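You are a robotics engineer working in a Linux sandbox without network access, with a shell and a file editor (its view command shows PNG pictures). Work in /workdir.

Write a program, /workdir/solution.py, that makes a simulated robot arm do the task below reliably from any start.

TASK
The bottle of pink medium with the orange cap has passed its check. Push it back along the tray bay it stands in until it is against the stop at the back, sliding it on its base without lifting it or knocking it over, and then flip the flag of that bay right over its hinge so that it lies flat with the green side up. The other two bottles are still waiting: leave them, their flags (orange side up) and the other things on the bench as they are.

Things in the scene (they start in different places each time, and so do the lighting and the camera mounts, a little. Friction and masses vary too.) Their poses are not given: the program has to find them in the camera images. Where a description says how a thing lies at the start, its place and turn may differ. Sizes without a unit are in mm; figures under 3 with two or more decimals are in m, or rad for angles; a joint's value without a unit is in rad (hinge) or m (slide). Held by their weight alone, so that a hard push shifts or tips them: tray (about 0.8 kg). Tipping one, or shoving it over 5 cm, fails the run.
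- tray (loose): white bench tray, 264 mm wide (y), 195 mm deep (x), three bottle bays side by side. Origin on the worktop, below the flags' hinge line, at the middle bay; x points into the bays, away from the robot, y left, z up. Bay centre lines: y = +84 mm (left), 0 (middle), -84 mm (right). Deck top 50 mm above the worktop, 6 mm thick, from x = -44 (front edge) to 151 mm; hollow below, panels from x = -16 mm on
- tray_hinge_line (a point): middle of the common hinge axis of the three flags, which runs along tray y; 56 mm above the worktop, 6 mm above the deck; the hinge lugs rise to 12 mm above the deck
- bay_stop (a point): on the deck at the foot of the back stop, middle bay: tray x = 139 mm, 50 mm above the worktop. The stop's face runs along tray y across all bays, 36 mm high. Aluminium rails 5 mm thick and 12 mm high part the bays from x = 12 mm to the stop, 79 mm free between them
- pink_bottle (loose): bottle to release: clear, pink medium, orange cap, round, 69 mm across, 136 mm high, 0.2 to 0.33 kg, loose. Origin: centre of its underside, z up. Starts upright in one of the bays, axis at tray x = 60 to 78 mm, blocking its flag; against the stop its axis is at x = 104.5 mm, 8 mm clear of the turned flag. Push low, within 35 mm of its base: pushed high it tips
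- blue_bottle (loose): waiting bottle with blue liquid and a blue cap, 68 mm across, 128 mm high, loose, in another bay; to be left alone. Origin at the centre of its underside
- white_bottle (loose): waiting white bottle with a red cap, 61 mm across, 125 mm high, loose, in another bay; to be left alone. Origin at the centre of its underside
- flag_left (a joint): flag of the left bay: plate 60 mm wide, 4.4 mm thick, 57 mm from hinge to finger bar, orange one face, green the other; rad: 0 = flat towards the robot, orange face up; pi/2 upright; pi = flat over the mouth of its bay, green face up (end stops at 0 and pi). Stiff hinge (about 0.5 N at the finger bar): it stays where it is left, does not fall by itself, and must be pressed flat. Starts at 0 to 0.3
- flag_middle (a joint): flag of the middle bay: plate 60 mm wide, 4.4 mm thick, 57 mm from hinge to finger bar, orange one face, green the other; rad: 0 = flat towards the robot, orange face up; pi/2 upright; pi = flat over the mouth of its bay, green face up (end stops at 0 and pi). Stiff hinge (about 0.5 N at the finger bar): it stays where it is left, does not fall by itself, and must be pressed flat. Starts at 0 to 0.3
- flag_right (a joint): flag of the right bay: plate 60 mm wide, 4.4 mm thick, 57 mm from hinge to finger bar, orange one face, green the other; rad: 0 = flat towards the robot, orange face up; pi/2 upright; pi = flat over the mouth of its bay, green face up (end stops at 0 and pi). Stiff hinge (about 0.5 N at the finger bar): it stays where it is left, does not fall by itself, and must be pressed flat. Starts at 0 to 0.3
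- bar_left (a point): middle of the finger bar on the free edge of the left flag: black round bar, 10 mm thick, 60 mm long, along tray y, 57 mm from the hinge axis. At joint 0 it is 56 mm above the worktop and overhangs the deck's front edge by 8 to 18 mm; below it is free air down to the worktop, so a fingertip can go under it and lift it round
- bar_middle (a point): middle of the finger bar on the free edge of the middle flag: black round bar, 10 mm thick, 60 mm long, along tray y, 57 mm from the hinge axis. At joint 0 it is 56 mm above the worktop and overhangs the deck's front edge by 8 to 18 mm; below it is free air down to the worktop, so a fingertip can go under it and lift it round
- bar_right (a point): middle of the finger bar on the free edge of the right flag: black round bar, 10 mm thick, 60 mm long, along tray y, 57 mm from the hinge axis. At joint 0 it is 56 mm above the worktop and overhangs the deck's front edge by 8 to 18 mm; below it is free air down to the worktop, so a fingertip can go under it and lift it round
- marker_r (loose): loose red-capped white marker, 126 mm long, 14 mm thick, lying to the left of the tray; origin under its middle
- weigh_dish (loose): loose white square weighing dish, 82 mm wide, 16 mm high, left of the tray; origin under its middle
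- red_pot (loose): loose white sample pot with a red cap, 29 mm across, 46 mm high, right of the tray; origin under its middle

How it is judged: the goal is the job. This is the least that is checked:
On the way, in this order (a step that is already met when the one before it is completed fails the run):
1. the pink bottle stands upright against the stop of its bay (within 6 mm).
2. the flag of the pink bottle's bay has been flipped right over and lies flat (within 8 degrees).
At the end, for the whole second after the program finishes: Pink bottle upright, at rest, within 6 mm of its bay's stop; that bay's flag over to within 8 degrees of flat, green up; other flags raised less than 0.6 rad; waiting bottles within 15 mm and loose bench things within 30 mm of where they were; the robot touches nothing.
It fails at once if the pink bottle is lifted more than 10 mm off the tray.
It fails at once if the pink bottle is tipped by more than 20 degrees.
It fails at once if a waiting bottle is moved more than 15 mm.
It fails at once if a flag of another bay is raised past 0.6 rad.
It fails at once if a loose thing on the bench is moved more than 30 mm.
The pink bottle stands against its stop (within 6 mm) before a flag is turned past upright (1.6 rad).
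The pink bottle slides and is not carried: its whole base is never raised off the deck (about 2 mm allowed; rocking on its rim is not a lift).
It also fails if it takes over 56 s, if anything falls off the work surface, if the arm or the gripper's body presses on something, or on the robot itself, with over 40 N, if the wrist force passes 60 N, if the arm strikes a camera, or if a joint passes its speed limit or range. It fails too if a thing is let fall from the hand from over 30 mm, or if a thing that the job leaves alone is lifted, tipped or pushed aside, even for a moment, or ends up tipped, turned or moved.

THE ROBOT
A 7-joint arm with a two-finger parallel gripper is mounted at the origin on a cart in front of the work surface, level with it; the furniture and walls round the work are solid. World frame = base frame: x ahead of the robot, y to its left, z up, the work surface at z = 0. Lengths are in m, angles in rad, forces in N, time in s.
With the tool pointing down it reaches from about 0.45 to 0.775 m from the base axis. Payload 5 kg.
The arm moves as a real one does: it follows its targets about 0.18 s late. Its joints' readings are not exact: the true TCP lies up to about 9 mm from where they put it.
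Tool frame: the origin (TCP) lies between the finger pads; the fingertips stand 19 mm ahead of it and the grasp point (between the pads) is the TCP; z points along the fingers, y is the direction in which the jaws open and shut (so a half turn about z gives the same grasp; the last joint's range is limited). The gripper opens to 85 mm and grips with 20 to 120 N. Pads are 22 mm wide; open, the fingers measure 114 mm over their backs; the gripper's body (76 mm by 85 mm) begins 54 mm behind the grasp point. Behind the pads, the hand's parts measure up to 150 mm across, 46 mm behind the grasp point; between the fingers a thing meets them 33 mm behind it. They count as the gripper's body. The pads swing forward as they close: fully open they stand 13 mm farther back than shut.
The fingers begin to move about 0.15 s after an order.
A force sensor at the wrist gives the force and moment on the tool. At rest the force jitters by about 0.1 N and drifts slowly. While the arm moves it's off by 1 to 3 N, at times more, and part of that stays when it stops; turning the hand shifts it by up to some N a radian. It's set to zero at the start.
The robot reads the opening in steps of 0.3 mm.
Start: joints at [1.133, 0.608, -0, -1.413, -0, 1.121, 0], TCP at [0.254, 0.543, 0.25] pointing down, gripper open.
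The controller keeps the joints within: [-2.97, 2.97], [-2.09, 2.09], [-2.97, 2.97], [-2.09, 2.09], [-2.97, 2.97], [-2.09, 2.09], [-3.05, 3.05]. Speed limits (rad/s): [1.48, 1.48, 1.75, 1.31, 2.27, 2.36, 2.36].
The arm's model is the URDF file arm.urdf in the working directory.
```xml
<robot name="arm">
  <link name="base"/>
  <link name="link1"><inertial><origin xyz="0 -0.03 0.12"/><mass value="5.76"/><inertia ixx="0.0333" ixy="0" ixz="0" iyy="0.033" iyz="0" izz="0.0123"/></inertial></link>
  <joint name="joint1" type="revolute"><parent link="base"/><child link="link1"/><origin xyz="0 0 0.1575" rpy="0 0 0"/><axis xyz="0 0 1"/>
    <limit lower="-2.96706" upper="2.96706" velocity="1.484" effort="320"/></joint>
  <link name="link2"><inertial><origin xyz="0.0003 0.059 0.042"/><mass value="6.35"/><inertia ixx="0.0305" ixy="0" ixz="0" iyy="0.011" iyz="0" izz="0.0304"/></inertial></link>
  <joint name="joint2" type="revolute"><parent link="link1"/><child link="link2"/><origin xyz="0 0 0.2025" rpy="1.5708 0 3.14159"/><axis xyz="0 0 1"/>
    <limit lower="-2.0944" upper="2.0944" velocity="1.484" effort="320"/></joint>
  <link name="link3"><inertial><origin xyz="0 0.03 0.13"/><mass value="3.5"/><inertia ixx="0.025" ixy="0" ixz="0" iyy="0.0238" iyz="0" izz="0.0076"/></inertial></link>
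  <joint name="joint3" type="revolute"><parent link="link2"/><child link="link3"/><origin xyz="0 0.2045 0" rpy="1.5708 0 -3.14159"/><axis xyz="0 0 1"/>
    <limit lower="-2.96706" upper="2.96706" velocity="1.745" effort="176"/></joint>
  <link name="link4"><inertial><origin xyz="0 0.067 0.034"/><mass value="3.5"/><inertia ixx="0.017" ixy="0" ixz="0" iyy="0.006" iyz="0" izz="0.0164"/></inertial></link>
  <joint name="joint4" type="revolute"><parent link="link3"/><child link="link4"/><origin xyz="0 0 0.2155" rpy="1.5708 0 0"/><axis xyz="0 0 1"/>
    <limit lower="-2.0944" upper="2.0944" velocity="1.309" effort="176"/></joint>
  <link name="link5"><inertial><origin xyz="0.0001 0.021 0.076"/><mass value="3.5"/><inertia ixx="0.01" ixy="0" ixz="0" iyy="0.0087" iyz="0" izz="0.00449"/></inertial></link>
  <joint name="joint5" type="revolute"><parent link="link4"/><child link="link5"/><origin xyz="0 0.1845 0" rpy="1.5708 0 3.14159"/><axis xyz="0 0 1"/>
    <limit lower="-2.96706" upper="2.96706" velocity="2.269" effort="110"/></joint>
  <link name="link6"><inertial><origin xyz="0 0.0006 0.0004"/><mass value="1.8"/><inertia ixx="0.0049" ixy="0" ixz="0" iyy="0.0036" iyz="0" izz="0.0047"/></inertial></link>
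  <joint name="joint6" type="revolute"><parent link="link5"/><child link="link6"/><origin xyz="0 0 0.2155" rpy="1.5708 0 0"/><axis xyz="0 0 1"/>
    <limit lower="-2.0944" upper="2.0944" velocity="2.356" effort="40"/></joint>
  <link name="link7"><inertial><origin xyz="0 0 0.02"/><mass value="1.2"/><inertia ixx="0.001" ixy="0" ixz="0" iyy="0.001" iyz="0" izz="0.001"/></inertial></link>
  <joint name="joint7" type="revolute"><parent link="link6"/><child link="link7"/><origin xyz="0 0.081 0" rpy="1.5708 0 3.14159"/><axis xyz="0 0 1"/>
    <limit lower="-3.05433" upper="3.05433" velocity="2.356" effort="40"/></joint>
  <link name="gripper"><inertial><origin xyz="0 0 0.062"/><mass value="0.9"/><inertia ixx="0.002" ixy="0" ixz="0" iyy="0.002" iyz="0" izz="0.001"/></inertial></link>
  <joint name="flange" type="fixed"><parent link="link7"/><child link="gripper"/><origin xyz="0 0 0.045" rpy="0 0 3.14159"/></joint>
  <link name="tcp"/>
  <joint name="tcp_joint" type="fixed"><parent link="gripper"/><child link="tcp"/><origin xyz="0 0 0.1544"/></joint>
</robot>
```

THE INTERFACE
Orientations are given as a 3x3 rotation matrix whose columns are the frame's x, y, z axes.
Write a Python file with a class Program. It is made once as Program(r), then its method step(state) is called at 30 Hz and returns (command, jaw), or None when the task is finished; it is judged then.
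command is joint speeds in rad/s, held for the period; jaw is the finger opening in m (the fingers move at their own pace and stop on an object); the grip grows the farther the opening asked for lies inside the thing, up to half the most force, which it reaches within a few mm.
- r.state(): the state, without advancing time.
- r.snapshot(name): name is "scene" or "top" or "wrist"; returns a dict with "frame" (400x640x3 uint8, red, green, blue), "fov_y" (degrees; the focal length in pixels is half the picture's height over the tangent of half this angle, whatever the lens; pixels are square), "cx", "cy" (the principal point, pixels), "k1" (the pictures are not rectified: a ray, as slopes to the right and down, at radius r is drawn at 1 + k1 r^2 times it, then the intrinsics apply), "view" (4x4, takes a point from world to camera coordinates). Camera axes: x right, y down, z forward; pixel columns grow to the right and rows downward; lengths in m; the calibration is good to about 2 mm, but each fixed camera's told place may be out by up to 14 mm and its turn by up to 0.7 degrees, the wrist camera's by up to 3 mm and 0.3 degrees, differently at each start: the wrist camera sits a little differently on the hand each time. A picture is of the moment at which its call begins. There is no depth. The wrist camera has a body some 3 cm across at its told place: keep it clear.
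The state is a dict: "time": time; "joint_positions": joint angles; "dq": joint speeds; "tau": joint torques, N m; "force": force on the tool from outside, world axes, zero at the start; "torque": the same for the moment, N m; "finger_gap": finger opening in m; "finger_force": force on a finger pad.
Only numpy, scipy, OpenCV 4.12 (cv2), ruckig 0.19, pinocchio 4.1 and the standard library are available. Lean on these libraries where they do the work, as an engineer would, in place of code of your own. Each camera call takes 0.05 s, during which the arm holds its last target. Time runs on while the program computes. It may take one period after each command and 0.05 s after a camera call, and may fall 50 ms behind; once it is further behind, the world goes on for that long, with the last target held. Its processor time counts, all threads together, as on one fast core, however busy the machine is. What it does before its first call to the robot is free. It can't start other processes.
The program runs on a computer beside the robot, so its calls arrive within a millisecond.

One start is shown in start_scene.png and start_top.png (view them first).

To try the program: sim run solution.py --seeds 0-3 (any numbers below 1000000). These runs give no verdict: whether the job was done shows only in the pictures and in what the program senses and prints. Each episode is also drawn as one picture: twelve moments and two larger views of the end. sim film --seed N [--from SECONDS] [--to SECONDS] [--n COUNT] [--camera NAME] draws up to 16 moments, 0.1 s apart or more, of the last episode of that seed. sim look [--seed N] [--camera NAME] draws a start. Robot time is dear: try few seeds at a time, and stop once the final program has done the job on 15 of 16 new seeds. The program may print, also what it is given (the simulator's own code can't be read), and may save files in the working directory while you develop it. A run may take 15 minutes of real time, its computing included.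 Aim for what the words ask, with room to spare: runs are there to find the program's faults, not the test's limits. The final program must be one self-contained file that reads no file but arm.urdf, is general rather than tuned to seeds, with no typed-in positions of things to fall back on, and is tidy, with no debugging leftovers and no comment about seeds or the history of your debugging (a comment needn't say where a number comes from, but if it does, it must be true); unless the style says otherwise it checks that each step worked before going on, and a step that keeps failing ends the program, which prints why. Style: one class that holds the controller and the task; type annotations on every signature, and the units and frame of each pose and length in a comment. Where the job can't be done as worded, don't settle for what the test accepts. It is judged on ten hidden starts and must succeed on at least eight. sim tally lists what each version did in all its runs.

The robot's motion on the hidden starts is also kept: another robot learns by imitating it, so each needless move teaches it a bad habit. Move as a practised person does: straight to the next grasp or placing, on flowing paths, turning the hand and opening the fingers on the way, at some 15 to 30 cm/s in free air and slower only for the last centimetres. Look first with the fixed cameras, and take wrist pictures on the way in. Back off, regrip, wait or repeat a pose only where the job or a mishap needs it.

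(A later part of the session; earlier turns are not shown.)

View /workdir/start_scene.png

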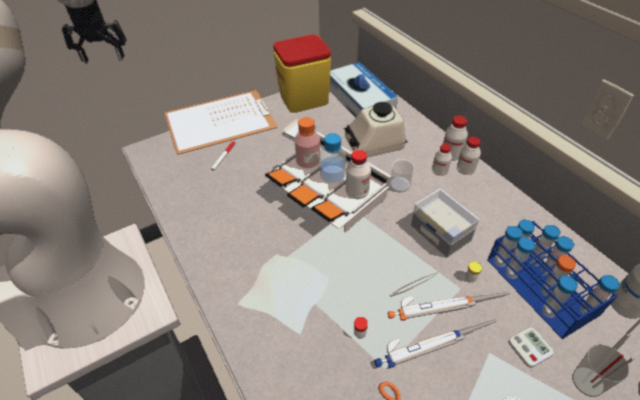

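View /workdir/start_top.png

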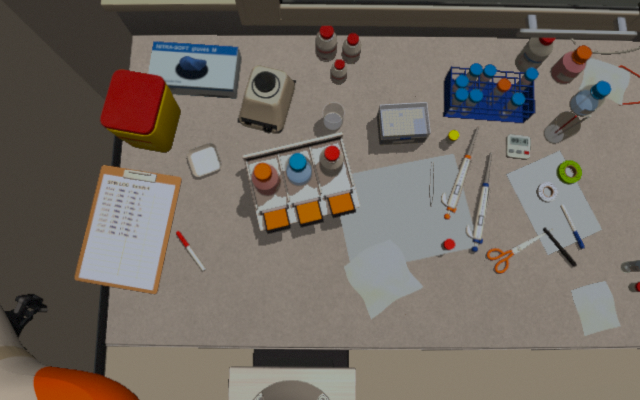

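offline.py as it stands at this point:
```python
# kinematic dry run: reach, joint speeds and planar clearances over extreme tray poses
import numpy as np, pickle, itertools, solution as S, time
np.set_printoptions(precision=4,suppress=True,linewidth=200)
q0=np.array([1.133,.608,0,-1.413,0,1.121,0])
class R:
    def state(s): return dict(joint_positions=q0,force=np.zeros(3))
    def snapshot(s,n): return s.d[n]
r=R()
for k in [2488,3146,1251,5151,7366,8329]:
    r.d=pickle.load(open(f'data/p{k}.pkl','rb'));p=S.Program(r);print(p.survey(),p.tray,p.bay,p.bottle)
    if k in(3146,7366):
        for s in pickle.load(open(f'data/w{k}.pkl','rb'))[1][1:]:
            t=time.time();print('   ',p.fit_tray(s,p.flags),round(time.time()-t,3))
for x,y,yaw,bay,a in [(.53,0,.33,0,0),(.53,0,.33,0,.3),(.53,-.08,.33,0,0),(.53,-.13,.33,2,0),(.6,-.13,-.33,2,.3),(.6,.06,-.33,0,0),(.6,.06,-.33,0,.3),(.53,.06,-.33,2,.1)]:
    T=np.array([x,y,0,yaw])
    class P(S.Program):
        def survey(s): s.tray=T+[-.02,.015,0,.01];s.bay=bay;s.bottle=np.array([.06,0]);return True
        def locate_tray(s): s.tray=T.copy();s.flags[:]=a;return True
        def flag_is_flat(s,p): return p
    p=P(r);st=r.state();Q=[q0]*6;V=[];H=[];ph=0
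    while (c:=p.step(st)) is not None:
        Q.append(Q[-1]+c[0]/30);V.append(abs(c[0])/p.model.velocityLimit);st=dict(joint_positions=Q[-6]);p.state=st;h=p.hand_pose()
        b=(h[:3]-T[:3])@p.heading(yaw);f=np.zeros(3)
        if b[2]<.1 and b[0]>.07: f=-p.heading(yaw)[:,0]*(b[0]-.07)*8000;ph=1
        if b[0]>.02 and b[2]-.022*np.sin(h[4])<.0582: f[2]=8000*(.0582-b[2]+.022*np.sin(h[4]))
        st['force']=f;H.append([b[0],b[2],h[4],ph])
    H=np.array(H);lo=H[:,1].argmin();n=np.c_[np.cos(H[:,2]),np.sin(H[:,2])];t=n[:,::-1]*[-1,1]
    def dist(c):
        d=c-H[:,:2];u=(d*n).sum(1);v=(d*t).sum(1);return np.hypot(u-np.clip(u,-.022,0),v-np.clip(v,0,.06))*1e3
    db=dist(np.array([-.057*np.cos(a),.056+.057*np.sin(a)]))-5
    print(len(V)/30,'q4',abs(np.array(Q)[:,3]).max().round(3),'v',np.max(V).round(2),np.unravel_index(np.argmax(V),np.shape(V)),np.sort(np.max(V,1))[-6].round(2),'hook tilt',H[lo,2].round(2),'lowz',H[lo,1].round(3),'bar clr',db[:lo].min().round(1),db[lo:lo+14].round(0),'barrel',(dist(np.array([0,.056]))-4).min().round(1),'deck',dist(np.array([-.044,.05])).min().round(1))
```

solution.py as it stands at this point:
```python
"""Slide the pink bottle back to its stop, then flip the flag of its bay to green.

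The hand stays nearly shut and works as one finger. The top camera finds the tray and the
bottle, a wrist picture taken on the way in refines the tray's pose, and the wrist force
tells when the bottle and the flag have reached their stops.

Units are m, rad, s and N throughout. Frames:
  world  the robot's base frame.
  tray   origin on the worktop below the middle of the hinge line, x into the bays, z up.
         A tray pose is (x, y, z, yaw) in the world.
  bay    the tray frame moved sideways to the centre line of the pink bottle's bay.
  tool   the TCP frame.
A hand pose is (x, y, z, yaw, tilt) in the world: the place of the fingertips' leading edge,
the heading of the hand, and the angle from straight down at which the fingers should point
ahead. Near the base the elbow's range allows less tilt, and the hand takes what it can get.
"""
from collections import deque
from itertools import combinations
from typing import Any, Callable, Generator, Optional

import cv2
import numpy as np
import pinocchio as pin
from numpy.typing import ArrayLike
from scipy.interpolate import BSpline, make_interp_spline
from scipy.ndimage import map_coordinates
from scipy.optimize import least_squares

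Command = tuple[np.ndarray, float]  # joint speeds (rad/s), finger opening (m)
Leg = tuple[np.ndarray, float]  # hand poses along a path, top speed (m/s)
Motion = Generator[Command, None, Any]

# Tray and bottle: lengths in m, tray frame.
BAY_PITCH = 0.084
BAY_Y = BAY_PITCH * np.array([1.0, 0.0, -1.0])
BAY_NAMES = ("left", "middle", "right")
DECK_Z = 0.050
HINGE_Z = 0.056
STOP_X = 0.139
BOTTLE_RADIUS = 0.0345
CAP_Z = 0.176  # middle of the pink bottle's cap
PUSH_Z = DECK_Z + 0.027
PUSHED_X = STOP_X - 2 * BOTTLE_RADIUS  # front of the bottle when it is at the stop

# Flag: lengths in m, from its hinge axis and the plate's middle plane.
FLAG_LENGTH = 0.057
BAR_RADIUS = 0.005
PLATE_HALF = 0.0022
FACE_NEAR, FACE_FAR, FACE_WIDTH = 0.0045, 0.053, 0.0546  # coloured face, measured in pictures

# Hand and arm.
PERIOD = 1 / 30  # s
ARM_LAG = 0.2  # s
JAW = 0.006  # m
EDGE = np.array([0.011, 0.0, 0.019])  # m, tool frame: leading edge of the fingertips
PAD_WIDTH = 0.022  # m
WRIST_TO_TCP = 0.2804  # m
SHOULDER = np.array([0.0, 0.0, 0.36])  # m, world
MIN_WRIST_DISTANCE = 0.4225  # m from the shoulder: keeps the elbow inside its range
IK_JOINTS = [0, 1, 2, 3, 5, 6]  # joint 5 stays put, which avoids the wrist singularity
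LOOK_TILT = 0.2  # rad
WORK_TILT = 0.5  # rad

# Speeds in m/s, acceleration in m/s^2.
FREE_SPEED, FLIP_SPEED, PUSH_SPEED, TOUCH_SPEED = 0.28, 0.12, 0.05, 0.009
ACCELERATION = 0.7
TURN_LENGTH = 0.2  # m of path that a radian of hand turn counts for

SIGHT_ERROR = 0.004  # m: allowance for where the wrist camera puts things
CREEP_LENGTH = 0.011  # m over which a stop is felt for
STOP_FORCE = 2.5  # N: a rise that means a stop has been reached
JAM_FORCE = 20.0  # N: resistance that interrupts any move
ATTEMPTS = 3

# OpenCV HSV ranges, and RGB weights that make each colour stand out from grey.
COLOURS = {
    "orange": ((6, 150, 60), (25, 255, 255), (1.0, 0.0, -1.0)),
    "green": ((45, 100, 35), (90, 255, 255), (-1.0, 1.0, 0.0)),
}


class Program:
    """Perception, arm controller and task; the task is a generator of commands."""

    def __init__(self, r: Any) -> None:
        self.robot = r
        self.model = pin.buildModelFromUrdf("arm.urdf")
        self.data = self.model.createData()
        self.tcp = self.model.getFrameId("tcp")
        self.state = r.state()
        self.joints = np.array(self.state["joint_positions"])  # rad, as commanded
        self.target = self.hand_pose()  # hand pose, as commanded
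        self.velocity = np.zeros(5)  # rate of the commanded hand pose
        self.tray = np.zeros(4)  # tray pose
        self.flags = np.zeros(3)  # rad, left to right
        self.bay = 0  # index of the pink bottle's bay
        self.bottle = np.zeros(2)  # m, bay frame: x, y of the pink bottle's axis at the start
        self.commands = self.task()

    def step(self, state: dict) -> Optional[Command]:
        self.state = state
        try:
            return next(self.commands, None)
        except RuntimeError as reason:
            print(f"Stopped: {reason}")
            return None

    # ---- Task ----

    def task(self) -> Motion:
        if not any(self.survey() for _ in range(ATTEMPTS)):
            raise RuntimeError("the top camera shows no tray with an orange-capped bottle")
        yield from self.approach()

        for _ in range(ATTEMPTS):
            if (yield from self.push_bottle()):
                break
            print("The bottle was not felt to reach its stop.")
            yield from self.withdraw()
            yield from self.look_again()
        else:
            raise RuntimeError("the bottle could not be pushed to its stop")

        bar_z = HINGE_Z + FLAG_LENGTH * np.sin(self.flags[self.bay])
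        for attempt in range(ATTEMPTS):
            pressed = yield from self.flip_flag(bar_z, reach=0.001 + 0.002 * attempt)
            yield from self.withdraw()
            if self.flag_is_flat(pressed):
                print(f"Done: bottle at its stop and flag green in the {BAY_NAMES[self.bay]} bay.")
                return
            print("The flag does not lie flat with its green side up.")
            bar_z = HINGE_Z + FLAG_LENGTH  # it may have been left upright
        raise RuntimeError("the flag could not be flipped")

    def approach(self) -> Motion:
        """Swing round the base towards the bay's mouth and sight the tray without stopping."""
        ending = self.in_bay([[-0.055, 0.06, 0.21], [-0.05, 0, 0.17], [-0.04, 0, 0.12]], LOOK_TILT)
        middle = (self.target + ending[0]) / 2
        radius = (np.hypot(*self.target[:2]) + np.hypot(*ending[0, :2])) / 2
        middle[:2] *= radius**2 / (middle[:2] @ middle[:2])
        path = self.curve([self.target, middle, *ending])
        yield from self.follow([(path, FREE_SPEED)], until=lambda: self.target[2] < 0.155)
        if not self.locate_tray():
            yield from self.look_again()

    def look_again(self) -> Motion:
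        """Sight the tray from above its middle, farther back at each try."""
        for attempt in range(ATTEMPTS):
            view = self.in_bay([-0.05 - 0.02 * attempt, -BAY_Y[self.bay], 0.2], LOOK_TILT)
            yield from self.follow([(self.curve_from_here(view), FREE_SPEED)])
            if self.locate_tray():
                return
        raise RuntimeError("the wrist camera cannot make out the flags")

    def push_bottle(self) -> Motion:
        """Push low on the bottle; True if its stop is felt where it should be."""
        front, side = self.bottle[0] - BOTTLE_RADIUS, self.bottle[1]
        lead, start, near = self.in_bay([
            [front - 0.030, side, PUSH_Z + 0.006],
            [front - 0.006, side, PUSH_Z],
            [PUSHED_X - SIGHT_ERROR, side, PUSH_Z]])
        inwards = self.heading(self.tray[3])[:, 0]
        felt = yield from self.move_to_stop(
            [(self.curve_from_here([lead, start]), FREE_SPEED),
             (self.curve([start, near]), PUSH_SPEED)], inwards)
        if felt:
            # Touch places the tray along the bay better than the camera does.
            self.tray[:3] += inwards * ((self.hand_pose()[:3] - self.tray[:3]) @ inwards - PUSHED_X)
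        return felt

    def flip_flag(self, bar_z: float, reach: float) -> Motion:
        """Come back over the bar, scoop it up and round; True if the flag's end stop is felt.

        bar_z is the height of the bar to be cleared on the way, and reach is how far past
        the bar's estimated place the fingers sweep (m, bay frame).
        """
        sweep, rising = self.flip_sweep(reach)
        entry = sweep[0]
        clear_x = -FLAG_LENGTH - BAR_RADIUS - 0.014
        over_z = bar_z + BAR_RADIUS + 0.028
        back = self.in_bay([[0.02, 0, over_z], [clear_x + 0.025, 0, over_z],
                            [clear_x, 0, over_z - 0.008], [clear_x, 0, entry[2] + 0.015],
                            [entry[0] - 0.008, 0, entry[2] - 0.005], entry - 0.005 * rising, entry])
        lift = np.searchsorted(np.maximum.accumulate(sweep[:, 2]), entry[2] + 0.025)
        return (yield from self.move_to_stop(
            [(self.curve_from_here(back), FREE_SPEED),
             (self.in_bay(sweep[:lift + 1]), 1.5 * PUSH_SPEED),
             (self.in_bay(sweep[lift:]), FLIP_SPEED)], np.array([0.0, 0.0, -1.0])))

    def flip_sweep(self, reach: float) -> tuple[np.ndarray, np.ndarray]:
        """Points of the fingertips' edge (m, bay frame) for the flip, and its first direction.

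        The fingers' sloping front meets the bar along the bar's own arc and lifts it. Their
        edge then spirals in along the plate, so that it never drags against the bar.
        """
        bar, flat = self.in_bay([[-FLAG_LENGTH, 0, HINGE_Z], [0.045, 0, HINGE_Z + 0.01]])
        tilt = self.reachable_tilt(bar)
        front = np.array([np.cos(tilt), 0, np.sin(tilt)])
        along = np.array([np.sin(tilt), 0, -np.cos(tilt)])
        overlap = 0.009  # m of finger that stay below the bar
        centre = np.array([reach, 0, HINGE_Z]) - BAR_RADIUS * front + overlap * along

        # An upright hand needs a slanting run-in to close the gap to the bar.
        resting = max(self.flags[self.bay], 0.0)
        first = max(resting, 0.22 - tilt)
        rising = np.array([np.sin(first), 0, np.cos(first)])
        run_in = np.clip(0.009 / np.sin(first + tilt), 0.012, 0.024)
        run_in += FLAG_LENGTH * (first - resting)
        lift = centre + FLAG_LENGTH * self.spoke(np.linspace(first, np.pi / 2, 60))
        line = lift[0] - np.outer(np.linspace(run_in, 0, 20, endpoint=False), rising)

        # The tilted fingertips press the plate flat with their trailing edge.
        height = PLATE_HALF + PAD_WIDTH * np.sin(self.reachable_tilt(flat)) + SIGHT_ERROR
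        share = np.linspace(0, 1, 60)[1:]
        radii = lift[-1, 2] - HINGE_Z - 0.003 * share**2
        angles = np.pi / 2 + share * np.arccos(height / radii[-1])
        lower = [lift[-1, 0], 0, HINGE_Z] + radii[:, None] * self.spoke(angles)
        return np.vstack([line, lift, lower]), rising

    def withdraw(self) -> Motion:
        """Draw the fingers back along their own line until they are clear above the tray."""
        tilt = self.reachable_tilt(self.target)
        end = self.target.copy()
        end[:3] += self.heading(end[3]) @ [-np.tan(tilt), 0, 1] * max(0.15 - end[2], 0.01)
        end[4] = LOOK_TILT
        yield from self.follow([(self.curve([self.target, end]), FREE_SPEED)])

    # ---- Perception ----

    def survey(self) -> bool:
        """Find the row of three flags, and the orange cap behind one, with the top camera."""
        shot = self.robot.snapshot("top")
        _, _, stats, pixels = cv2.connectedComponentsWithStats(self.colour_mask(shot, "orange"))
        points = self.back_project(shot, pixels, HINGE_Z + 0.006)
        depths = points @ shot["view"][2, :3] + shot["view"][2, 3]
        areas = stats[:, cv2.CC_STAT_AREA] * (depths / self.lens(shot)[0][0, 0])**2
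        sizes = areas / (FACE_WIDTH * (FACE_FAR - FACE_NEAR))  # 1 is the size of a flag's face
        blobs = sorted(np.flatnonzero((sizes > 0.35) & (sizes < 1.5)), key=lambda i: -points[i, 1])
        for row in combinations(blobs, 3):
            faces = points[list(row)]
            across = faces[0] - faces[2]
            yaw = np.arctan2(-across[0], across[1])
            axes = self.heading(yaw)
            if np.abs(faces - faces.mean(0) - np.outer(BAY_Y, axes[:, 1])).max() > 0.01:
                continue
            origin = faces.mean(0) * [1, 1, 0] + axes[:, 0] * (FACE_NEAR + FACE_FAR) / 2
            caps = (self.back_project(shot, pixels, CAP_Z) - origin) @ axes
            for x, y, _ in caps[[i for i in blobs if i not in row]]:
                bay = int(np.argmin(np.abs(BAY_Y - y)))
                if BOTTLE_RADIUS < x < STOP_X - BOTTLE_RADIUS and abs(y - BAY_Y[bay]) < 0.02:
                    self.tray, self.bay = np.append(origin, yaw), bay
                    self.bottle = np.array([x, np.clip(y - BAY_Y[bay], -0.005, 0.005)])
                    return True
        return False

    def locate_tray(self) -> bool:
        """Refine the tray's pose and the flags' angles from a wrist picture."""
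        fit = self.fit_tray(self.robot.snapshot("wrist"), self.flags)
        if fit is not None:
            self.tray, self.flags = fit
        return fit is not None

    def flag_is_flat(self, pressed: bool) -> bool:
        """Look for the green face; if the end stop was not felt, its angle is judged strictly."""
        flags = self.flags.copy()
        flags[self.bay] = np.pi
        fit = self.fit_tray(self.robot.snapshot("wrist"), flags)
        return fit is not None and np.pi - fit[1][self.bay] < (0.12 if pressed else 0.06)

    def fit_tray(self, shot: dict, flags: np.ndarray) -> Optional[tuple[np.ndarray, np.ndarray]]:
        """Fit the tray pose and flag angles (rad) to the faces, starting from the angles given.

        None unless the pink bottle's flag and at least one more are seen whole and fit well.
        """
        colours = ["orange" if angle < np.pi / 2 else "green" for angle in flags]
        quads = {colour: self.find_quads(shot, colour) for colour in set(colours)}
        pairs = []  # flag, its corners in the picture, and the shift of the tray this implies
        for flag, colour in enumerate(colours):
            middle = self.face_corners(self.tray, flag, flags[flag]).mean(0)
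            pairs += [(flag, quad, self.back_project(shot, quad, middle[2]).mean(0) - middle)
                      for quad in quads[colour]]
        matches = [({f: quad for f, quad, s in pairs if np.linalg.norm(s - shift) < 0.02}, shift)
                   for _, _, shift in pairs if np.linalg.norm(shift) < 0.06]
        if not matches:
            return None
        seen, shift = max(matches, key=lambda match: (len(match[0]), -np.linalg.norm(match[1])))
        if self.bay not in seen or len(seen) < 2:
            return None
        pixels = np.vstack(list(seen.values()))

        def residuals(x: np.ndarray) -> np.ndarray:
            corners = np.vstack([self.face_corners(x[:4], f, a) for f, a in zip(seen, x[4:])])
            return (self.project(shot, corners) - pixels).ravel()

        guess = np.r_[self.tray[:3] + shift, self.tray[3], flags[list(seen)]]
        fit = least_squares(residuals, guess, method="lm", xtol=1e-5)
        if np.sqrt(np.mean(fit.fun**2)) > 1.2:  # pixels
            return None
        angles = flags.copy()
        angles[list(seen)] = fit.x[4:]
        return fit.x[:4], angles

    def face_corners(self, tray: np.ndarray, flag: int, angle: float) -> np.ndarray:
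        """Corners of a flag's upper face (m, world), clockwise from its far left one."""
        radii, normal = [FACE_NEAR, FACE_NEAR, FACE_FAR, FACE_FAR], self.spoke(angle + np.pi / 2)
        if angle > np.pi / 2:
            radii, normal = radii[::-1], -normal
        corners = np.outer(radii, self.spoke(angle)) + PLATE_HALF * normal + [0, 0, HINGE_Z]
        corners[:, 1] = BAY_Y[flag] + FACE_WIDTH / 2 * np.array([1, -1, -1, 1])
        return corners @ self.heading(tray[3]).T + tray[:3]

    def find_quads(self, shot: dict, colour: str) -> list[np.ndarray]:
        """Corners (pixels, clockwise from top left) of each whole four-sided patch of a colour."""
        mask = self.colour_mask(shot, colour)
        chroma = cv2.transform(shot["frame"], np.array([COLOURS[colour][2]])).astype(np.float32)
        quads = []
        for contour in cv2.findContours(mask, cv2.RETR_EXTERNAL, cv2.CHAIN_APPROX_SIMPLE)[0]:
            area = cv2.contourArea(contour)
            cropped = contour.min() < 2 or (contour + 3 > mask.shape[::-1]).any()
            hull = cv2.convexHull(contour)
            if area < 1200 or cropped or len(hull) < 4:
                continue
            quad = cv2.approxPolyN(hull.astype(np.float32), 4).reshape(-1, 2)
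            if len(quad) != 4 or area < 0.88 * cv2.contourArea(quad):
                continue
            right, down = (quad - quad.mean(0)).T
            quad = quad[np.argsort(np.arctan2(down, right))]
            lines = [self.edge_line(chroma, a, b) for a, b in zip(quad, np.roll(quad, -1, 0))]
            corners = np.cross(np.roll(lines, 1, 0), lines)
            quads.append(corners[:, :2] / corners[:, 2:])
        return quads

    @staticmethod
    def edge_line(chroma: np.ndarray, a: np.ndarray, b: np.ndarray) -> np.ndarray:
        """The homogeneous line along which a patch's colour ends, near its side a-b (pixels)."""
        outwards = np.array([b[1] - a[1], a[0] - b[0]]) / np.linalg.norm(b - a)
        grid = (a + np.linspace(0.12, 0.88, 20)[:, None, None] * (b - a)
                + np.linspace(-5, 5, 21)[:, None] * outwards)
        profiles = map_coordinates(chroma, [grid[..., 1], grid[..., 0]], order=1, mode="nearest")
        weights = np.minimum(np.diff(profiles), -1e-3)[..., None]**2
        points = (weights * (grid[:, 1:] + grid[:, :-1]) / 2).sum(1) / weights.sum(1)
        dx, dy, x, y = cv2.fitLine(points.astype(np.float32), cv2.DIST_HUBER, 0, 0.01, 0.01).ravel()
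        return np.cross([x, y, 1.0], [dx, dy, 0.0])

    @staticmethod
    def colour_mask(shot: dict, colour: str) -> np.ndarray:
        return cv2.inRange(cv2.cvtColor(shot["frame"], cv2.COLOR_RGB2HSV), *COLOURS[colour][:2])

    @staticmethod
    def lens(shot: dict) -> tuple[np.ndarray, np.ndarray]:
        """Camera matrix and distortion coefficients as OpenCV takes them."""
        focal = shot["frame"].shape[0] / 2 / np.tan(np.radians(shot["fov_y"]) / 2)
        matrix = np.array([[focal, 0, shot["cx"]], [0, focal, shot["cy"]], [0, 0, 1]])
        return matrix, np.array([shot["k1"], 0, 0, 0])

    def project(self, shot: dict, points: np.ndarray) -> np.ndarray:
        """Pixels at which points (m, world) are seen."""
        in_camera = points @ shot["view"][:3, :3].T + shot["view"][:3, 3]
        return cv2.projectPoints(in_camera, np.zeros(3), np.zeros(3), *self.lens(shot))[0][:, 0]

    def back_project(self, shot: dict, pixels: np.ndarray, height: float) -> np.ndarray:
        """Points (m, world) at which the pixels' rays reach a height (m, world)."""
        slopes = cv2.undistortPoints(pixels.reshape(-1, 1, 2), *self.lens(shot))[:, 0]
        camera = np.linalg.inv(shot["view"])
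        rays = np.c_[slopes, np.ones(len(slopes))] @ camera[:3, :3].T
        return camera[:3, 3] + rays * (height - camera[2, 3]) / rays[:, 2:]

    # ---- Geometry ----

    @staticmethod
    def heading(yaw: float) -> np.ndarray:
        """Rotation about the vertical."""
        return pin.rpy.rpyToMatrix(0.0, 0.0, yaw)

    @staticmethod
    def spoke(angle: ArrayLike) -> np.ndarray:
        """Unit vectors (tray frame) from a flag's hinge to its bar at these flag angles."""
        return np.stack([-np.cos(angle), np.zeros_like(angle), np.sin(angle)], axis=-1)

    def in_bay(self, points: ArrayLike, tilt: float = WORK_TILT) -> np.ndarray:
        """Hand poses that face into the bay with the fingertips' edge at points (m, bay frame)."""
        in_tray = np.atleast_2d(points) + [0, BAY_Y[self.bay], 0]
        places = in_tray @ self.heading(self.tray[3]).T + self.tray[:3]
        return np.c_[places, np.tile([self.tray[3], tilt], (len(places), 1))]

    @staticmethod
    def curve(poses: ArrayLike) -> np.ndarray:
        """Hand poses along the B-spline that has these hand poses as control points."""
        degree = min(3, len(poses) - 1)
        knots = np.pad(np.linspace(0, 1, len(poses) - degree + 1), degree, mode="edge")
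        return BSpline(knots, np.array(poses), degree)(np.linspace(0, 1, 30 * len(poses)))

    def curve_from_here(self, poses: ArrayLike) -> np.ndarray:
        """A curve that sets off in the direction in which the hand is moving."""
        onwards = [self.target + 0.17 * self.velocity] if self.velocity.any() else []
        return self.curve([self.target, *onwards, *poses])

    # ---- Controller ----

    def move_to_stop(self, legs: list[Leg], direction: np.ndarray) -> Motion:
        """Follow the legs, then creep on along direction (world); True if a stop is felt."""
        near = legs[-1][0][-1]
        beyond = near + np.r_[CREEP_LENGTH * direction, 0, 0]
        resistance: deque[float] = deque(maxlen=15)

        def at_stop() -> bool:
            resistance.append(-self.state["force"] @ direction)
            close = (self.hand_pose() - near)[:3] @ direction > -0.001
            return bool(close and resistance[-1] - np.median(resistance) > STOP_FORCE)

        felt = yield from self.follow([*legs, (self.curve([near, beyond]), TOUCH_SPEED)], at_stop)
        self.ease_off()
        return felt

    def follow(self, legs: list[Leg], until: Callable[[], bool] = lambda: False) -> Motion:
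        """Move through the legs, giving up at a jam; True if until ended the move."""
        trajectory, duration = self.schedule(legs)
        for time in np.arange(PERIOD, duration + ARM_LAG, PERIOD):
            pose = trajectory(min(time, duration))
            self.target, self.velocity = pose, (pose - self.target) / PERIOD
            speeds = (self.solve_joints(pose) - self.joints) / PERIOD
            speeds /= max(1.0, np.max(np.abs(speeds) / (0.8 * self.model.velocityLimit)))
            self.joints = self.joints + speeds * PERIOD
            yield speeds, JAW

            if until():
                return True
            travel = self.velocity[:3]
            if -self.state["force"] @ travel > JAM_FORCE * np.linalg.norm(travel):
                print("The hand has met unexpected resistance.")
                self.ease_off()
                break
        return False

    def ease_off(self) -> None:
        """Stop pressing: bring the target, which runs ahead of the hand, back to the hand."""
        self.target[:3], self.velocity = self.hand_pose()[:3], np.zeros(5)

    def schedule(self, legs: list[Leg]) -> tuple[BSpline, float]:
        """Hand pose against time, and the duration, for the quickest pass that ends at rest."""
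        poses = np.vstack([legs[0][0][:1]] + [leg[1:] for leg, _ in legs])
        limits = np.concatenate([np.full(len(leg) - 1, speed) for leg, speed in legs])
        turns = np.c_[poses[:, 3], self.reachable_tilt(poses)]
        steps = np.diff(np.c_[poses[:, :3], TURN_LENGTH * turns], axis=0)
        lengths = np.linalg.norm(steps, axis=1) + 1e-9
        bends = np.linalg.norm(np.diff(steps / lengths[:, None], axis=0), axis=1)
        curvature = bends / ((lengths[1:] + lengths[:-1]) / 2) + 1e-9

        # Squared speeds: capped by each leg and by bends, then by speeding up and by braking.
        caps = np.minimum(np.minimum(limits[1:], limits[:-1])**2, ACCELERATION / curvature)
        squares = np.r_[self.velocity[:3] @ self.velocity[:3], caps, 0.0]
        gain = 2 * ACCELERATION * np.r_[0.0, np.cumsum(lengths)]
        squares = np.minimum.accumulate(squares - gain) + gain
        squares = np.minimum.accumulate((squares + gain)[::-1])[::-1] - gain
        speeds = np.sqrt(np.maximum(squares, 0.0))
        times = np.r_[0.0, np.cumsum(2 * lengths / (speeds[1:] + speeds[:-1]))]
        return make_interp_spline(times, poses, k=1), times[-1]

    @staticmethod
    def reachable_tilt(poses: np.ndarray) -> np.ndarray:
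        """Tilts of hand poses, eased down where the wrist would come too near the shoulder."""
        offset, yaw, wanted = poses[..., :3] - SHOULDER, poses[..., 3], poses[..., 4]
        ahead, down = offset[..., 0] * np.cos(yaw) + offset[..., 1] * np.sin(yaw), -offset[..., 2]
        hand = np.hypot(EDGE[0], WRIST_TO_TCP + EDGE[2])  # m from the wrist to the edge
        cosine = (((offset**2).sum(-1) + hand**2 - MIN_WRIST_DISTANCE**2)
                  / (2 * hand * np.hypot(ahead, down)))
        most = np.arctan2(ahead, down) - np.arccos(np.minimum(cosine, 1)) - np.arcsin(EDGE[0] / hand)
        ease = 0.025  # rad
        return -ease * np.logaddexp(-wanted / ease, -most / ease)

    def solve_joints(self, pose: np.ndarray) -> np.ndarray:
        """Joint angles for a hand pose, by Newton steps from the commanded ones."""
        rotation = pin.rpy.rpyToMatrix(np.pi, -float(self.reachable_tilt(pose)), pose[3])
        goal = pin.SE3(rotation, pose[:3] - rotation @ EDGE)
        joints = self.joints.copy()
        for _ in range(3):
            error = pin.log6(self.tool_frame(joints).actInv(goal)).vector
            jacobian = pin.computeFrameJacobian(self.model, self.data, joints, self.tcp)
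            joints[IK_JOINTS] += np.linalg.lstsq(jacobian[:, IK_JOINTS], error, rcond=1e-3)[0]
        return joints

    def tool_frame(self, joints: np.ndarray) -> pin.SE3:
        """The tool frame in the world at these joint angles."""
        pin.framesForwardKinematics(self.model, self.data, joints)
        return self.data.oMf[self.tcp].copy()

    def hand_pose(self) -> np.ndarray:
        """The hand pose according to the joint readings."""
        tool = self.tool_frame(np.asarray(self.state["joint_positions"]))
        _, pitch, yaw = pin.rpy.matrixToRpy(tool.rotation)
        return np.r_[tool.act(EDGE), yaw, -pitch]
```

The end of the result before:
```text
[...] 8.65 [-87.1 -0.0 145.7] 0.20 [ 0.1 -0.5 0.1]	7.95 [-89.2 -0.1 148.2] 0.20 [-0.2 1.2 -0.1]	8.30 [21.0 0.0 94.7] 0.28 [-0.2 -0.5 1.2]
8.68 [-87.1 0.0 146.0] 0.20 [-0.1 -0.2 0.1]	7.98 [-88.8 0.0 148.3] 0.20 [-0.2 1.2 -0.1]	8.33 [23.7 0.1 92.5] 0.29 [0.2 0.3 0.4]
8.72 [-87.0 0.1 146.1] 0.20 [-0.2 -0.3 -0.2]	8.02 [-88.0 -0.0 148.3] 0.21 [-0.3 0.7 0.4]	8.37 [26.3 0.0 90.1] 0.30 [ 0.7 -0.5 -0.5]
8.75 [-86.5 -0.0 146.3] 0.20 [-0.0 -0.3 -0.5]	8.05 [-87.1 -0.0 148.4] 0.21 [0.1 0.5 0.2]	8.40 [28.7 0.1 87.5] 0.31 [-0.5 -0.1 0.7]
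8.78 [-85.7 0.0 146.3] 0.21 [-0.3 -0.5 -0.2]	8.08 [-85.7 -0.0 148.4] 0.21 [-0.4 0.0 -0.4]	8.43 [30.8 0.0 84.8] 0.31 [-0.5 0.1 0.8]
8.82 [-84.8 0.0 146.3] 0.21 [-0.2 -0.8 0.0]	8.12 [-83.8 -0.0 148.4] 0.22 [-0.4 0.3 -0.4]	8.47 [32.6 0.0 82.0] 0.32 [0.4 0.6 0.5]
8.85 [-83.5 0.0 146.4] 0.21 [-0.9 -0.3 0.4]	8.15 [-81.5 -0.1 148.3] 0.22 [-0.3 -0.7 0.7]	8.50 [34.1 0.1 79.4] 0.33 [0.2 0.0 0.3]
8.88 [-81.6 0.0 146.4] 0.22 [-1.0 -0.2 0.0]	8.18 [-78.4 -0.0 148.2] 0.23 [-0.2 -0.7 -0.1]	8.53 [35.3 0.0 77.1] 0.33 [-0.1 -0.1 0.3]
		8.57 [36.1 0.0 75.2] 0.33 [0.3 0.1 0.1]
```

```bash
cd /workdir; cp solution.py old.py; python3 - <<'E'
s=open('solution.py').read()
def rep(a,b):
    global s
    assert s.count(a)==1,a
    s=s.replace(a,b)
i=s.index("    def flip_sweep");j=s.index("    def withdraw")
s=s[:i]+'''    def flip_sweep(self, reach: float) -> np.ndarray:
        """Points that the fingertips' edge passes to turn the flag over (m, bay frame).

        The fingers' front meets the bar and carries it up. Friction would wedge a finger that
        cut inside the bar's arc, so the fingers outrun the bar, which slips towards their tips.
        Their edge then spirals in along the plate and lays it down.
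        """
        bar, flat = self.in_bay([[-FLAG_LENGTH, 0, HINGE_Z], [0.045, 0, HINGE_Z + 0.01]])
        tilt, resting = self.reachable_tilt(bar), self.flags[self.bay]
        forwards, upwards = self.spoke(np.pi - tilt), self.spoke(np.pi / 2 - tilt)  # of the fingers

        # The fingers advance as the bar does, but always enough to close the gap to it.
        angles = np.linspace(resting - RUN_IN, np.pi / 2, 80)
        slant = np.maximum(np.sin(angles + tilt), MIN_SLANT)
        advance = FLAG_LENGTH * cumulative_trapezoid(slant, angles, initial=0)
        contact = reach - FLAG_LENGTH * np.cos(resting + tilt) - BAR_RADIUS - FINGER_PROUD
        advance += contact - np.interp(resting, angles, advance)
        overlap = make_interp_spline([resting, np.pi / 2], BAR_OVERLAP, k=1)(angles)
        rise = FLAG_LENGTH * np.sin(angles + tilt) - overlap
        lift = np.outer(advance, forwards) + np.outer(rise, upwards)

        # The tilted fingertips press the plate flat with their trailing edge.
        height = PLATE_HALF + PAD_WIDTH * np.sin(self.reachable_tilt(flat)) + SIGHT_ERROR
        x, _, z = lift[-1]
        radii = PRESS_RADIUS + (np.hypot(x, z) - PRESS_RADIUS) * (1 - np.linspace(0, 1, 60)**2)
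        angles = np.linspace(np.arctan2(z, -x), np.pi - np.arcsin(height / PRESS_RADIUS), 60)
        lower = radii[:, None] * self.spoke(angles)
        return self.curve(np.vstack([lift[::4], lower[1::4], lower[-1:]]) + [0, 0, HINGE_Z])

'''+s[j:]
rep("""        sweep, rising = self.flip_sweep(reach)
        entry = sweep[0]
""","""        sweep = self.flip_sweep(reach)
        entry, rising = sweep[0], (sweep[1] - sweep[0]) / np.linalg.norm(sweep[1] - sweep[0])
""")
rep("[entry[0] - 0.008, 0, entry[2] - 0.005], entry - 0.005 * rising","[entry[0] - 0.005, 0, entry[2] - 0.005], entry - 0.006 * rising")
rep("reach=0.001 + 0.002 * attempt","reach=0.0015 * attempt")
rep("from scipy.interpolate","from scipy.integrate import cumulative_trapezoid\nfrom scipy.interpolate")
rep("# Speeds in m/s","""# The flip.
FINGER_PROUD = 0.002  # m by which the fingers stand out ahead of their pads
BAR_OVERLAP = (0.022, 0.009)  # m of finger below the bar: at first touch, with the flag upright
RUN_IN = 0.16  # rad of the bar's arc that the fingers cover before they touch it
MIN_SLANT = 0.2  # least advance of the fingers per length of that arc
PRESS_RADIUS = 0.044  # m from the hinge to the fingertips' edge on the flat flag

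# Speeds in m/s""")
rep("""            close = (self.hand_pose() - near)[:3] @ direction > -0.001
""","""            offset = (self.hand_pose() - near)[:3]
            close = offset @ direction > -0.001 and np.linalg.norm(offset) < 1.5 * CREEP_LENGTH
""")
rep('''    def curve(poses: ArrayLike) -> np.ndarray:
        """Hand poses along the B-spline that has these hand poses as control points."""
        degree = min(3, len(poses) - 1)
        knots = np.pad(np.linspace(0, 1, len(poses) - degree + 1), degree, mode="edge")
        return BSpline(knots, np.array(poses), degree)(np.linspace(0, 1, 30 * len(poses)))''','''    def curve(controls: ArrayLike) -> np.ndarray:
        """Close-set samples of the B-spline that has these points or hand poses as controls."""
        degree = min(3, len(controls) - 1)
        knots = np.pad(np.linspace(0, 1, len(controls) - degree + 1), degree, mode="edge")
        return BSpline(knots, np.array(controls), degree)(np.linspace(0, 1, 30 * len(controls)))''')
open('solution.py','w').write(s)
E
cat > stick.py <<'E'
import numpy as np,pickle,itertools,solution,old
from scipy.optimize import nnls
L=pickle.load(open('data/r1231.pkl','rb'))['log'][110:];t=np.array([l['target'][:3] for l in L]);p=np.array([l['pose'][:3] for l in L]);N=24
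A=np.vstack([t[i-N:i][::-1].T for i in range(N,len(t)-1)]);w=nnls(A,p[N:-1].ravel())[0];w/=w.sum();print(w.round(2))
class R:
    def state(s): return dict(joint_positions=np.zeros(7))
def path(S,r,a):
    p=S.Program(R());p.tray=np.array([r,0,0,0]);p.bay=1;p.flags[:]=a;p.target=p.in_bay([.07,0,.077])[0];out=[]
    def m(legs,d): out.append(p.schedule(legs)); yield
    p.move_to_stop=m;next(p.flip_flag(.056+.057*np.sin(a),.001 if S is old else 0));f,T=out[0]
    X=f(np.arange(0,T,1/30));X=np.c_[X[:,0]-r,X[:,2]-.056,p.reachable_tilt(X)];X=np.vstack([X[:1]]*N+[X])
    X=np.array([np.convolve(c,w,'valid') for c in X.T]);u=np.arange(0,X.shape[1]-1,.1);return np.array([np.interp(u,np.arange(X.shape[1]),c) for c in X]).T*[1e3,1e3,1]
def sim(X,a,ex,ez):
    lo=X[:,1].argmin();l=None;c=0;lmin=99
    for x,z,th in X[lo-40:]:
        x+=ex;z+=ez;u=x*np.cos(th)+z*np.sin(th);v=-x*np.sin(th)+z*np.cos(th);ph=a+th
        if ph>1.05: return c,lmin
        off=lambda l:np.interp(l,[9,14],[5,7]) if l>0 else np.sqrt(max(25-l*l,0))
        if l is None:
            l0=57*np.sin(ph)-v
            if l0<-1 and z>-15: return c,-9
            if u+off(l0)<-57*np.cos(ph): continue
            l=l0
        while np.hypot(u+off(l),v+l)>57 and v+l>0 and l>-1: l-=.02
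        if l<=-1: return c,-9
        rr=np.hypot(u+off(l),v+l)
        if rr>57.01: l=None;continue
        c=max(c,57-rr);a=max(a,np.arctan2(v+l,-(u+off(l)))-th);lmin=min(lmin,l)
for r,a in itertools.product([.475,.495,.52,.55,.6],[0.02,.12,.28]):
    o=f'{r} {a}'
    for S in old,solution:
        X=path(S,r,a);o+=f' || th {X[X[:,1].argmin(),2]:.2f} low {X[:,1].min()-57*np.sin(a):.0f} deck {np.hypot(X[:,0]+44,X[:,1]+6).min():.0f} '
        for ex in(-2,-1,0,1,2):
            z=np.array([sim(X,max(a+da,0),ex,ez) for da in(-.04,.02) for ez in(-1,3.5)]);o+=f' {z[:,0].max():.1f}/{z[:,1].min():<2.0f}'
    print(o)
E
python3 stick.py
```

```text
[0.05 0.   0.1  0.18 0.18 0.13 0.1  0.09 0.05 0.04 0.02 0.03 0.01 0.01
 0.   0.   0.   0.   0.   0.01 0.   0.   0.   0.  ]
0.475 0.02 || th -0.10 low -32 deck 18  8.9/-9 8.2/-9 6.3/-1 2.1/7  2.1/8  || th -0.09 low -32 deck 17  8.6/-9 6.9/1  1.7/10 1.7/11 2.3/12
0.475 0.12 || th -0.10 low -32 deck 18  7.0/-9 5.1/0  1.1/7  1.2/7  1.5/8  || th -0.09 low -32 deck 18  6.7/-9 5.5/2  0.8/9  1.0/10 1.5/12
0.475 0.28 || th -0.09 low -32 deck 18  3.1/2  1.0/5  0.1/7  0.3/7  0.6/8  || th -0.09 low -32 deck 18  3.0/5  0.3/9  0.1/9  0.2/10 0.6/12
0.495 0.02 || th -0.02 low -33 deck 17  8.0/-9 5.0/0  1.2/7  1.3/8  1.6/8  || th -0.02 low -33 deck 16  7.3/-0 5.2/3  0.9/10 1.1/12 1.5/13
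0.495 0.12 || th -0.02 low -33 deck 17  5.0/-0 2.0/4  0.6/7  0.8/8  1.1/8  || th -0.02 low -33 deck 17  5.5/2  3.7/5  0.4/10 0.5/11 0.9/12
0.495 0.28 || th -0.02 low -32 deck 18  2.2/3  0.7/6  0.1/7  0.2/7  0.3/8  || th -0.01 low -33 deck 16  1.8/7  0.1/10 0.0/11 0.1/12 0.3/13
0.52 0.02 || th 0.07 low -33 deck 16  5.0/1  0.5/6  0.6/7  0.7/8  1.1/9  || th 0.08 low -34 deck 15  5.5/3  1.0/10 0.4/11 0.5/12 0.9/14
0.52 0.12 || th 0.07 low -33 deck 16  2.9/3  0.1/6  0.2/7  0.4/8  0.8/9  || th 0.08 low -34 deck 15  3.0/6  0.4/10 0.2/11 0.3/13 0.7/14
0.52 0.28 || th 0.06 low -33 deck 17  2.0/4  0.5/6  0.2/7  0.2/8  0.2/9  || th 0.08 low -34 deck 15  0.2/10 0.0/11 0.1/12 0.1/14 0.2/15
0.55 0.02 || th 0.19 low -34 deck 14  2.9/5  0.1/7  0.2/8  0.3/9  0.6/10 || th 0.19 low -34 deck 13  2.4/7  0.5/11 0.2/13 0.2/14 0.5/15
0.55 0.12 || th 0.18 low -34 deck 15  2.5/5  0.4/7  0.2/8  0.2/9  0.4/10 || th 0.19 low -34 deck 13  0.7/10 0.2/12 0.1/13 0.1/14 0.4/16
0.55 0.28 || th 0.17 low -28 deck 16  1.9/5  0.5/7  0.3/8  0.2/8  0.3/9  || th 0.19 low -34 deck 12  0.1/11 0.1/13 0.0/14 0.1/15 0.1/16
0.6 0.02 || th 0.38 low -33 deck 13  2.2/6  0.8/8  0.2/9  0.2/10 0.2/11 || th 0.40 low -34 deck 9  0.5/13 0.2/14 0.1/15 0.1/16 0.1/18
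0.6 0.12 || th 0.37 low -29 deck 13  2.2/6  1.2/7  0.2/8  0.3/10 0.4/11 || th 0.39 low -34 deck 9  0.2/13 0.1/15 0.1/16 0.1/17 0.1/18
0.6 0.28 || th 0.36 low -24 deck 14  1.5/5  1.0/7  0.3/8  0.3/9  0.4/10 || th 0.39 low -34 deck 8  0.1/14 0.0/15 0.1/16 0.0/17 0.1/19
```

```bash
cd /workdir; sed -i 's/reach=0.0015 \* attempt/reach=0.001 + 0.0015 * attempt/' solution.py
python3 - <<'E'
s=open('offline.py').read()
s=s.replace("(.53,0,.33,0,0),(.53,0,.33,0,.3)","(.5,0,.33,0,0),(.5,.1,-.33,2,0),(.5,.12,-.33,1,.3),(.5,-.14,.33,0,0),(.5,-.14,.33,1,0),(.5,-.14,-.33,2,0),(.5,.12,.33,0,0),(.53,0,.33,0,.3)")
s=s.replace("ph=0\n","ph=0;E=[]\n").replace("st['force']=f;","st['force']=f;E.append(np.linalg.norm(p.tool_frame(p.joints).act(S.EDGE)-p.target[:3]));").replace("'q4',","'dev',round(max(E)*1e3,1),'q4',")
open('offline.py','w').write(s)
E
python3 offline.py | grep q4 | sed 's/np.int64//g; s/\[.*\]//'
cat solution.py logger.txt > dev.py; (for s in 2 4 7; do sim run dev.py --seeds $s; done) > run2.txt; grep -v -e printed -e drawn -e log run2.txt | cut -c1-150; python3 summ.py run2.txt
```

```text
9.666666666666666 dev 0.0 q4 2.06 v 0.48 ((47), (0)) 0.46 hook tilt -0.06 lowz 0.019 bar clr 4.4  barrel 11.9 deck 15.4
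10.033333333333333 dev 11.6 q4 2.06 v 0.8 ((60), (0)) 0.8 hook tilt -0.07 lowz 0.019 bar clr 4.3  barrel 12.1 deck 15.4
9.366666666666667 dev 0.0 q4 2.06 v 0.55 ((66), (0)) 0.52 hook tilt 0.15 lowz 0.035 bar clr 7.4  barrel 7.9 deck 12.1
10.2 dev 0.0 q4 2.06 v 0.49 ((49), (0)) 0.45 hook tilt -0.05 lowz 0.019 bar clr 4.7  barrel 11.7 deck 15.4
10.333333333333334 dev 0.0 q4 2.06 v 0.61 ((64), (0)) 0.58 hook tilt 0.2 lowz 0.018 bar clr 6.1  barrel 7.2 deck 12.2
10.866666666666667 dev 0.0 q4 2.06 v 0.61 ((308), (5)) 0.54 hook tilt 0.09 lowz 0.018 bar clr 5.0  barrel 8.9 deck 13.7
9.133333333333333 dev 0.0 q4 2.06 v 0.61 ((46), (0)) 0.55 hook tilt 0.06 lowz 0.018 bar clr 5.1  barrel 9.5 deck 14.2
9.466666666666667 dev 0.0 q4 2.06 v 0.54 ((267), (5)) 0.47 hook tilt 0.05 lowz 0.035 bar clr 6.4  barrel 9.7 deck 13.9
9.9 dev 0.0 q4 2.06 v 0.51 ((280), (5)) 0.48 hook tilt 0.04 lowz 0.019 bar clr 5.1  barrel 9.9 deck 14.5
10.433333333333334 dev 0.0 q4 1.993 v 0.53 ((84), (0)) 0.53 hook tilt 0.5 lowz 0.019 bar clr 9.2  barrel 6.5 deck 6.3
10.466666666666667 dev 0.0 q4 2.06 v 0.62 ((189), (3)) 0.56 hook tilt 0.44 lowz 0.035 bar clr 12.0  barrel 6.5 deck 6.5
9.333333333333334 dev 0.0 q4 1.935 v 0.52 ((155), (3)) 0.5 hook tilt 0.5 lowz 0.019 bar clr 9.1  barrel 6.5 deck 6.3
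9.2 dev 0.0 q4 1.938 v 0.51 ((155), (3)) 0.5 hook tilt 0.5 lowz 0.036 bar clr 11.4  barrel 6.5 deck 4.6
10.066666666666666 dev 0.0 q4 2.06 v 0.79 ((73), (0)) 0.7 hook tilt 0.04 lowz 0.024 bar clr 5.1  barrel 10.0 deck 14.8
seed 2: ran (11.82 s)
  peaks (forces smoothed over 0.04 s; joint_speed as a share of its limit): {'wrist_N': 13.45, 'joint_speed': 0.53}
    Done: bottle at its stop and flag green in the right bay.
1 run
seed 4: ran (10.72 s)
  peaks (forces smoothed over 0.04 s; joint_speed as a share of its limit): {'wrist_N': 12.47, 'joint_speed': 0.51}
    Done: bottle at its stop and flag green in the left bay.
1 run
seed 7: ran (11.75 s)
  peaks (forces smoothed over 0.04 s; joint_speed as a share of its limit): {'wrist_N': 13.91, 'joint_speed': 0.6}
    Done: bottle at its stop and flag green in the right bay.
1 run
2 bay2 n2 T[580.3 -67.2   3.5] yaw0.04 a0 0.24 bot[66.7 -2.1] stop 71.5 F10 | hook th0.45 F2.3 | press -1.5 F15 | off 1.8deg dT[-0.4  0.7 -0.8 -0.0] cap [  3.1 -12.5] 3939 g [ 65.0 153.0 100.6]
4 bay0 n2 T[583.5 -79.7   1.4] yaw-0.26 a0 0.26 bot[67.6 -1.3] stop 69.1 F10 | hook th0.44 F1.2 | press 1.4 F14 | off 1.7deg dT[-0.3 -0.9 -0.4  2.0] cap [101.1  -0.3] 277 g [ 65.0 153.0 147.0]
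7 bay2 n2 T[507.8  60.5   4.8] yaw-0.17 a0 0.05 bot[62.7 -0.4] stop 69.9 F7 | hook th-0.02 F6.6 | press -2.7 F16 | off 2.1deg dT[-0.2 -0.8 -0.2 -0.9] cap [102.8   1.6] 277 g [ 66.0 156.0  91.0]
```

```bash
cd /workdir; python3 - <<'E'
s=open('solution.py').read()
def rep(a,b):
    global s
    assert s.count(a)==1,a
    s=s.replace(a,b)
rep("""        for time in np.arange(PERIOD, duration + ARM_LAG, PERIOD):
            pose = trajectory(min(time, duration))
            self.target, self.velocity = pose, (pose - self.target) / PERIOD
            speeds = (self.solve_joints(pose) - self.joints) / PERIOD
            speeds /= max(1.0, np.max(np.abs(speeds) / (0.8 * self.model.velocityLimit)))
            self.joints = self.joints + speeds * PERIOD
            yield speeds, JAW
""","""        longest_step = 0.75 * self.model.velocityLimit * PERIOD  # rad
        time = 0.0
        while time < duration + ARM_LAG:
            step = self.solve_joints(trajectory(min(time + PERIOD, duration))) - self.joints
            share = 1 / max(1.0, np.max(np.abs(step) / longest_step))  # slow down for a fast joint
            time += share * PERIOD
            pose = trajectory(min(time, duration))
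            self.target, self.velocity = pose, (pose - self.target) / PERIOD
            self.joints = self.joints + share * step
            yield share * step / PERIOD, JAW
""")
rep("""        overlap = make_interp_spline([resting, np.pi / 2], BAR_OVERLAP, k=1)(angles)
""","""        overlaps = [FIRST_OVERLAP * np.cos(resting + tilt), LAST_OVERLAP]
        overlap = make_interp_spline([resting, np.pi / 2], overlaps, k=1)(angles)
""")
rep("BAR_OVERLAP = (0.022, 0.009)  # m of finger below the bar: at first touch, with the flag upright","FIRST_OVERLAP = 0.022  # m of finger below the bar at first touch; less with a tilted hand\nLAST_OVERLAP = 0.009  # m of finger below the bar when the flag is upright")
rep("ARM_LAG = 0.2 ","ARM_LAG = 0.18 ")
open('solution.py','w').write(s)
E
python3 offline.py | grep q4 | sed 's/np.int64//g; s/\[.*\]//'; sed -i 's/.001 if S is old else 0/.001/; s/for S in old,solution/for S in [solution]/' stick.py; python3 stick.py
cat solution.py logger.txt > dev.py; cp dev.py fault.py; cat >> fault.py <<'E'
    n1=n2=0
    def locate_tray(s):
        s.n1+=1
        return s.n1>1 and super().locate_tray()
    def push_bottle(s):
        s.n2+=1
        return (yield from super().push_bottle()) and s.n2>1
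E
sim run fault.py --seeds 9 > run3.txt; cat run3.txt; python3 summ.py run3.txt
```

```text
9.7 dev 0.0 q4 2.06 v 0.48 ((47), (0)) 0.46 hook tilt -0.06 lowz 0.019 bar clr 4.4  barrel 11.9 deck 15.4
10.133333333333333 dev 0.1 q4 2.06 v 0.75 ((60), (0)) 0.75 hook tilt -0.07 lowz 0.02 bar clr 4.3  barrel 12.1 deck 15.4
9.4 dev 0.0 q4 2.06 v 0.55 ((66), (0)) 0.52 hook tilt 0.15 lowz 0.038 bar clr 7.1  barrel 7.9 deck 13.0
10.233333333333333 dev 0.0 q4 2.06 v 0.49 ((49), (0)) 0.45 hook tilt -0.05 lowz 0.019 bar clr 4.7  barrel 11.7 deck 15.4
10.366666666666667 dev 0.0 q4 2.06 v 0.61 ((64), (0)) 0.58 hook tilt 0.2 lowz 0.019 bar clr 6.0  barrel 7.2 deck 12.3
10.866666666666667 dev 0.0 q4 2.06 v 0.61 ((308), (5)) 0.54 hook tilt 0.09 lowz 0.019 bar clr 5.0  barrel 8.9 deck 13.7
9.166666666666666 dev 0.0 q4 2.06 v 0.61 ((46), (0)) 0.55 hook tilt 0.06 lowz 0.019 bar clr 5.0  barrel 9.5 deck 14.2
9.5 dev 0.0 q4 2.06 v 0.54 ((267), (5)) 0.47 hook tilt 0.05 lowz 0.037 bar clr 6.2  barrel 9.7 deck 14.4
9.933333333333334 dev 0.0 q4 2.06 v 0.51 ((280), (5)) 0.48 hook tilt 0.04 lowz 0.019 bar clr 5.1  barrel 9.9 deck 14.5
10.466666666666667 dev 0.0 q4 1.993 v 0.53 ((84), (0)) 0.53 hook tilt 0.5 lowz 0.022 bar clr 8.6  barrel 6.5 deck 7.6
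10.466666666666667 dev 0.0 q4 2.06 v 0.62 ((189), (3)) 0.56 hook tilt 0.43 lowz 0.041 bar clr 10.8  barrel 6.5 deck 9.6
9.366666666666667 dev 0.0 q4 1.935 v 0.52 ((155), (3)) 0.5 hook tilt 0.5 lowz 0.022 bar clr 8.5  barrel 6.5 deck 7.6
9.2 dev 0.0 q4 1.939 v 0.51 ((155), (3)) 0.5 hook tilt 0.5 lowz 0.042 bar clr 11.4  barrel 6.5 deck 8.9
10.1 dev 0.0 q4 2.06 v 0.75 ((71), (0)) 0.71 hook tilt 0.04 lowz 0.025 bar clr 5.1  barrel 10.0 deck 14.9
[0.05 0.   0.11 0.17 0.17 0.14 0.1  0.09 0.06 0.03 0.02 0.03 0.01 0.
 0.01 0.   0.   0.   0.   0.01 0.   0.   0.   0.  ]
0.475 0.02 || th -0.09 low -32 deck 16  7.0/1  1.7/10 1.7/11 2.2/12 3.0/14
0.475 0.12 || th -0.09 low -32 deck 17  5.6/2  0.9/9  0.9/10 1.4/12 2.2/13
0.475 0.28 || th -0.08 low -32 deck 17  2.0/7  0.1/9  0.2/10 0.5/11 1.3/13
0.495 0.02 || th -0.01 low -33 deck 15  5.2/3  1.0/10 1.0/11 1.4/13 2.1/14
0.495 0.12 || th -0.01 low -33 deck 16  3.8/5  0.4/10 0.5/11 0.9/12 1.6/14
0.495 0.28 || th -0.01 low -32 deck 16  0.1/9  0.1/10 0.1/11 0.3/12 0.8/14
0.52 0.02 || th 0.08 low -33 deck 14  1.1/10 0.5/11 0.5/12 0.9/14 1.6/15
0.52 0.12 || th 0.08 low -33 deck 14  0.5/10 0.2/11 0.3/12 0.6/14 1.3/15
0.52 0.28 || th 0.08 low -32 deck 14  0.1/10 0.1/11 0.1/12 0.2/14 0.5/15
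0.55 0.02 || th 0.19 low -33 deck 12  0.6/11 0.2/12 0.2/13 0.5/15 1.1/16
0.55 0.12 || th 0.19 low -33 deck 12  0.3/11 0.1/12 0.1/13 0.4/15 0.9/16
0.55 0.28 || th 0.19 low -31 deck 13  0.1/11 0.1/12 0.1/13 0.1/14 0.3/16
0.6 0.02 || th 0.39 low -32 deck 9  0.3/12 0.2/14 0.1/15 0.1/16 0.4/17
0.6 0.12 || th 0.39 low -31 deck 10  0.2/12 0.1/13 0.1/15 0.2/16 0.4/17
0.6 0.28 || th 0.38 low -29 deck 10  0.1/11 0.1/12 0.1/14 0.1/15 0.2/16
seed 9: ran (17.47 s)
  peaks (forces smoothed over 0.04 s; joint_speed as a share of its limit): {'wrist_N': 9.67, 'joint_speed': 0.49}
  printed:
    The bottle was not felt to reach its stop.
    Done: bottle at its stop and flag green in the right bay.
    log 72104
seed 9 drawn, picture: /workdir/pics/film_22_9.png
1 run
9 bay2 n3 T[553.7 -90.1   5.6] yaw0.27 a0 0.19 bot[63.4 -1.0] stop 68.3 F6 | hook th0.50 F2.3 | press -4.1 F11 | off 2.9deg dT[-0.6 -0.8 -2.1 -0.2] cap [102.4  -1.2] 267 g [ 65.0 141.0 124.1]
```

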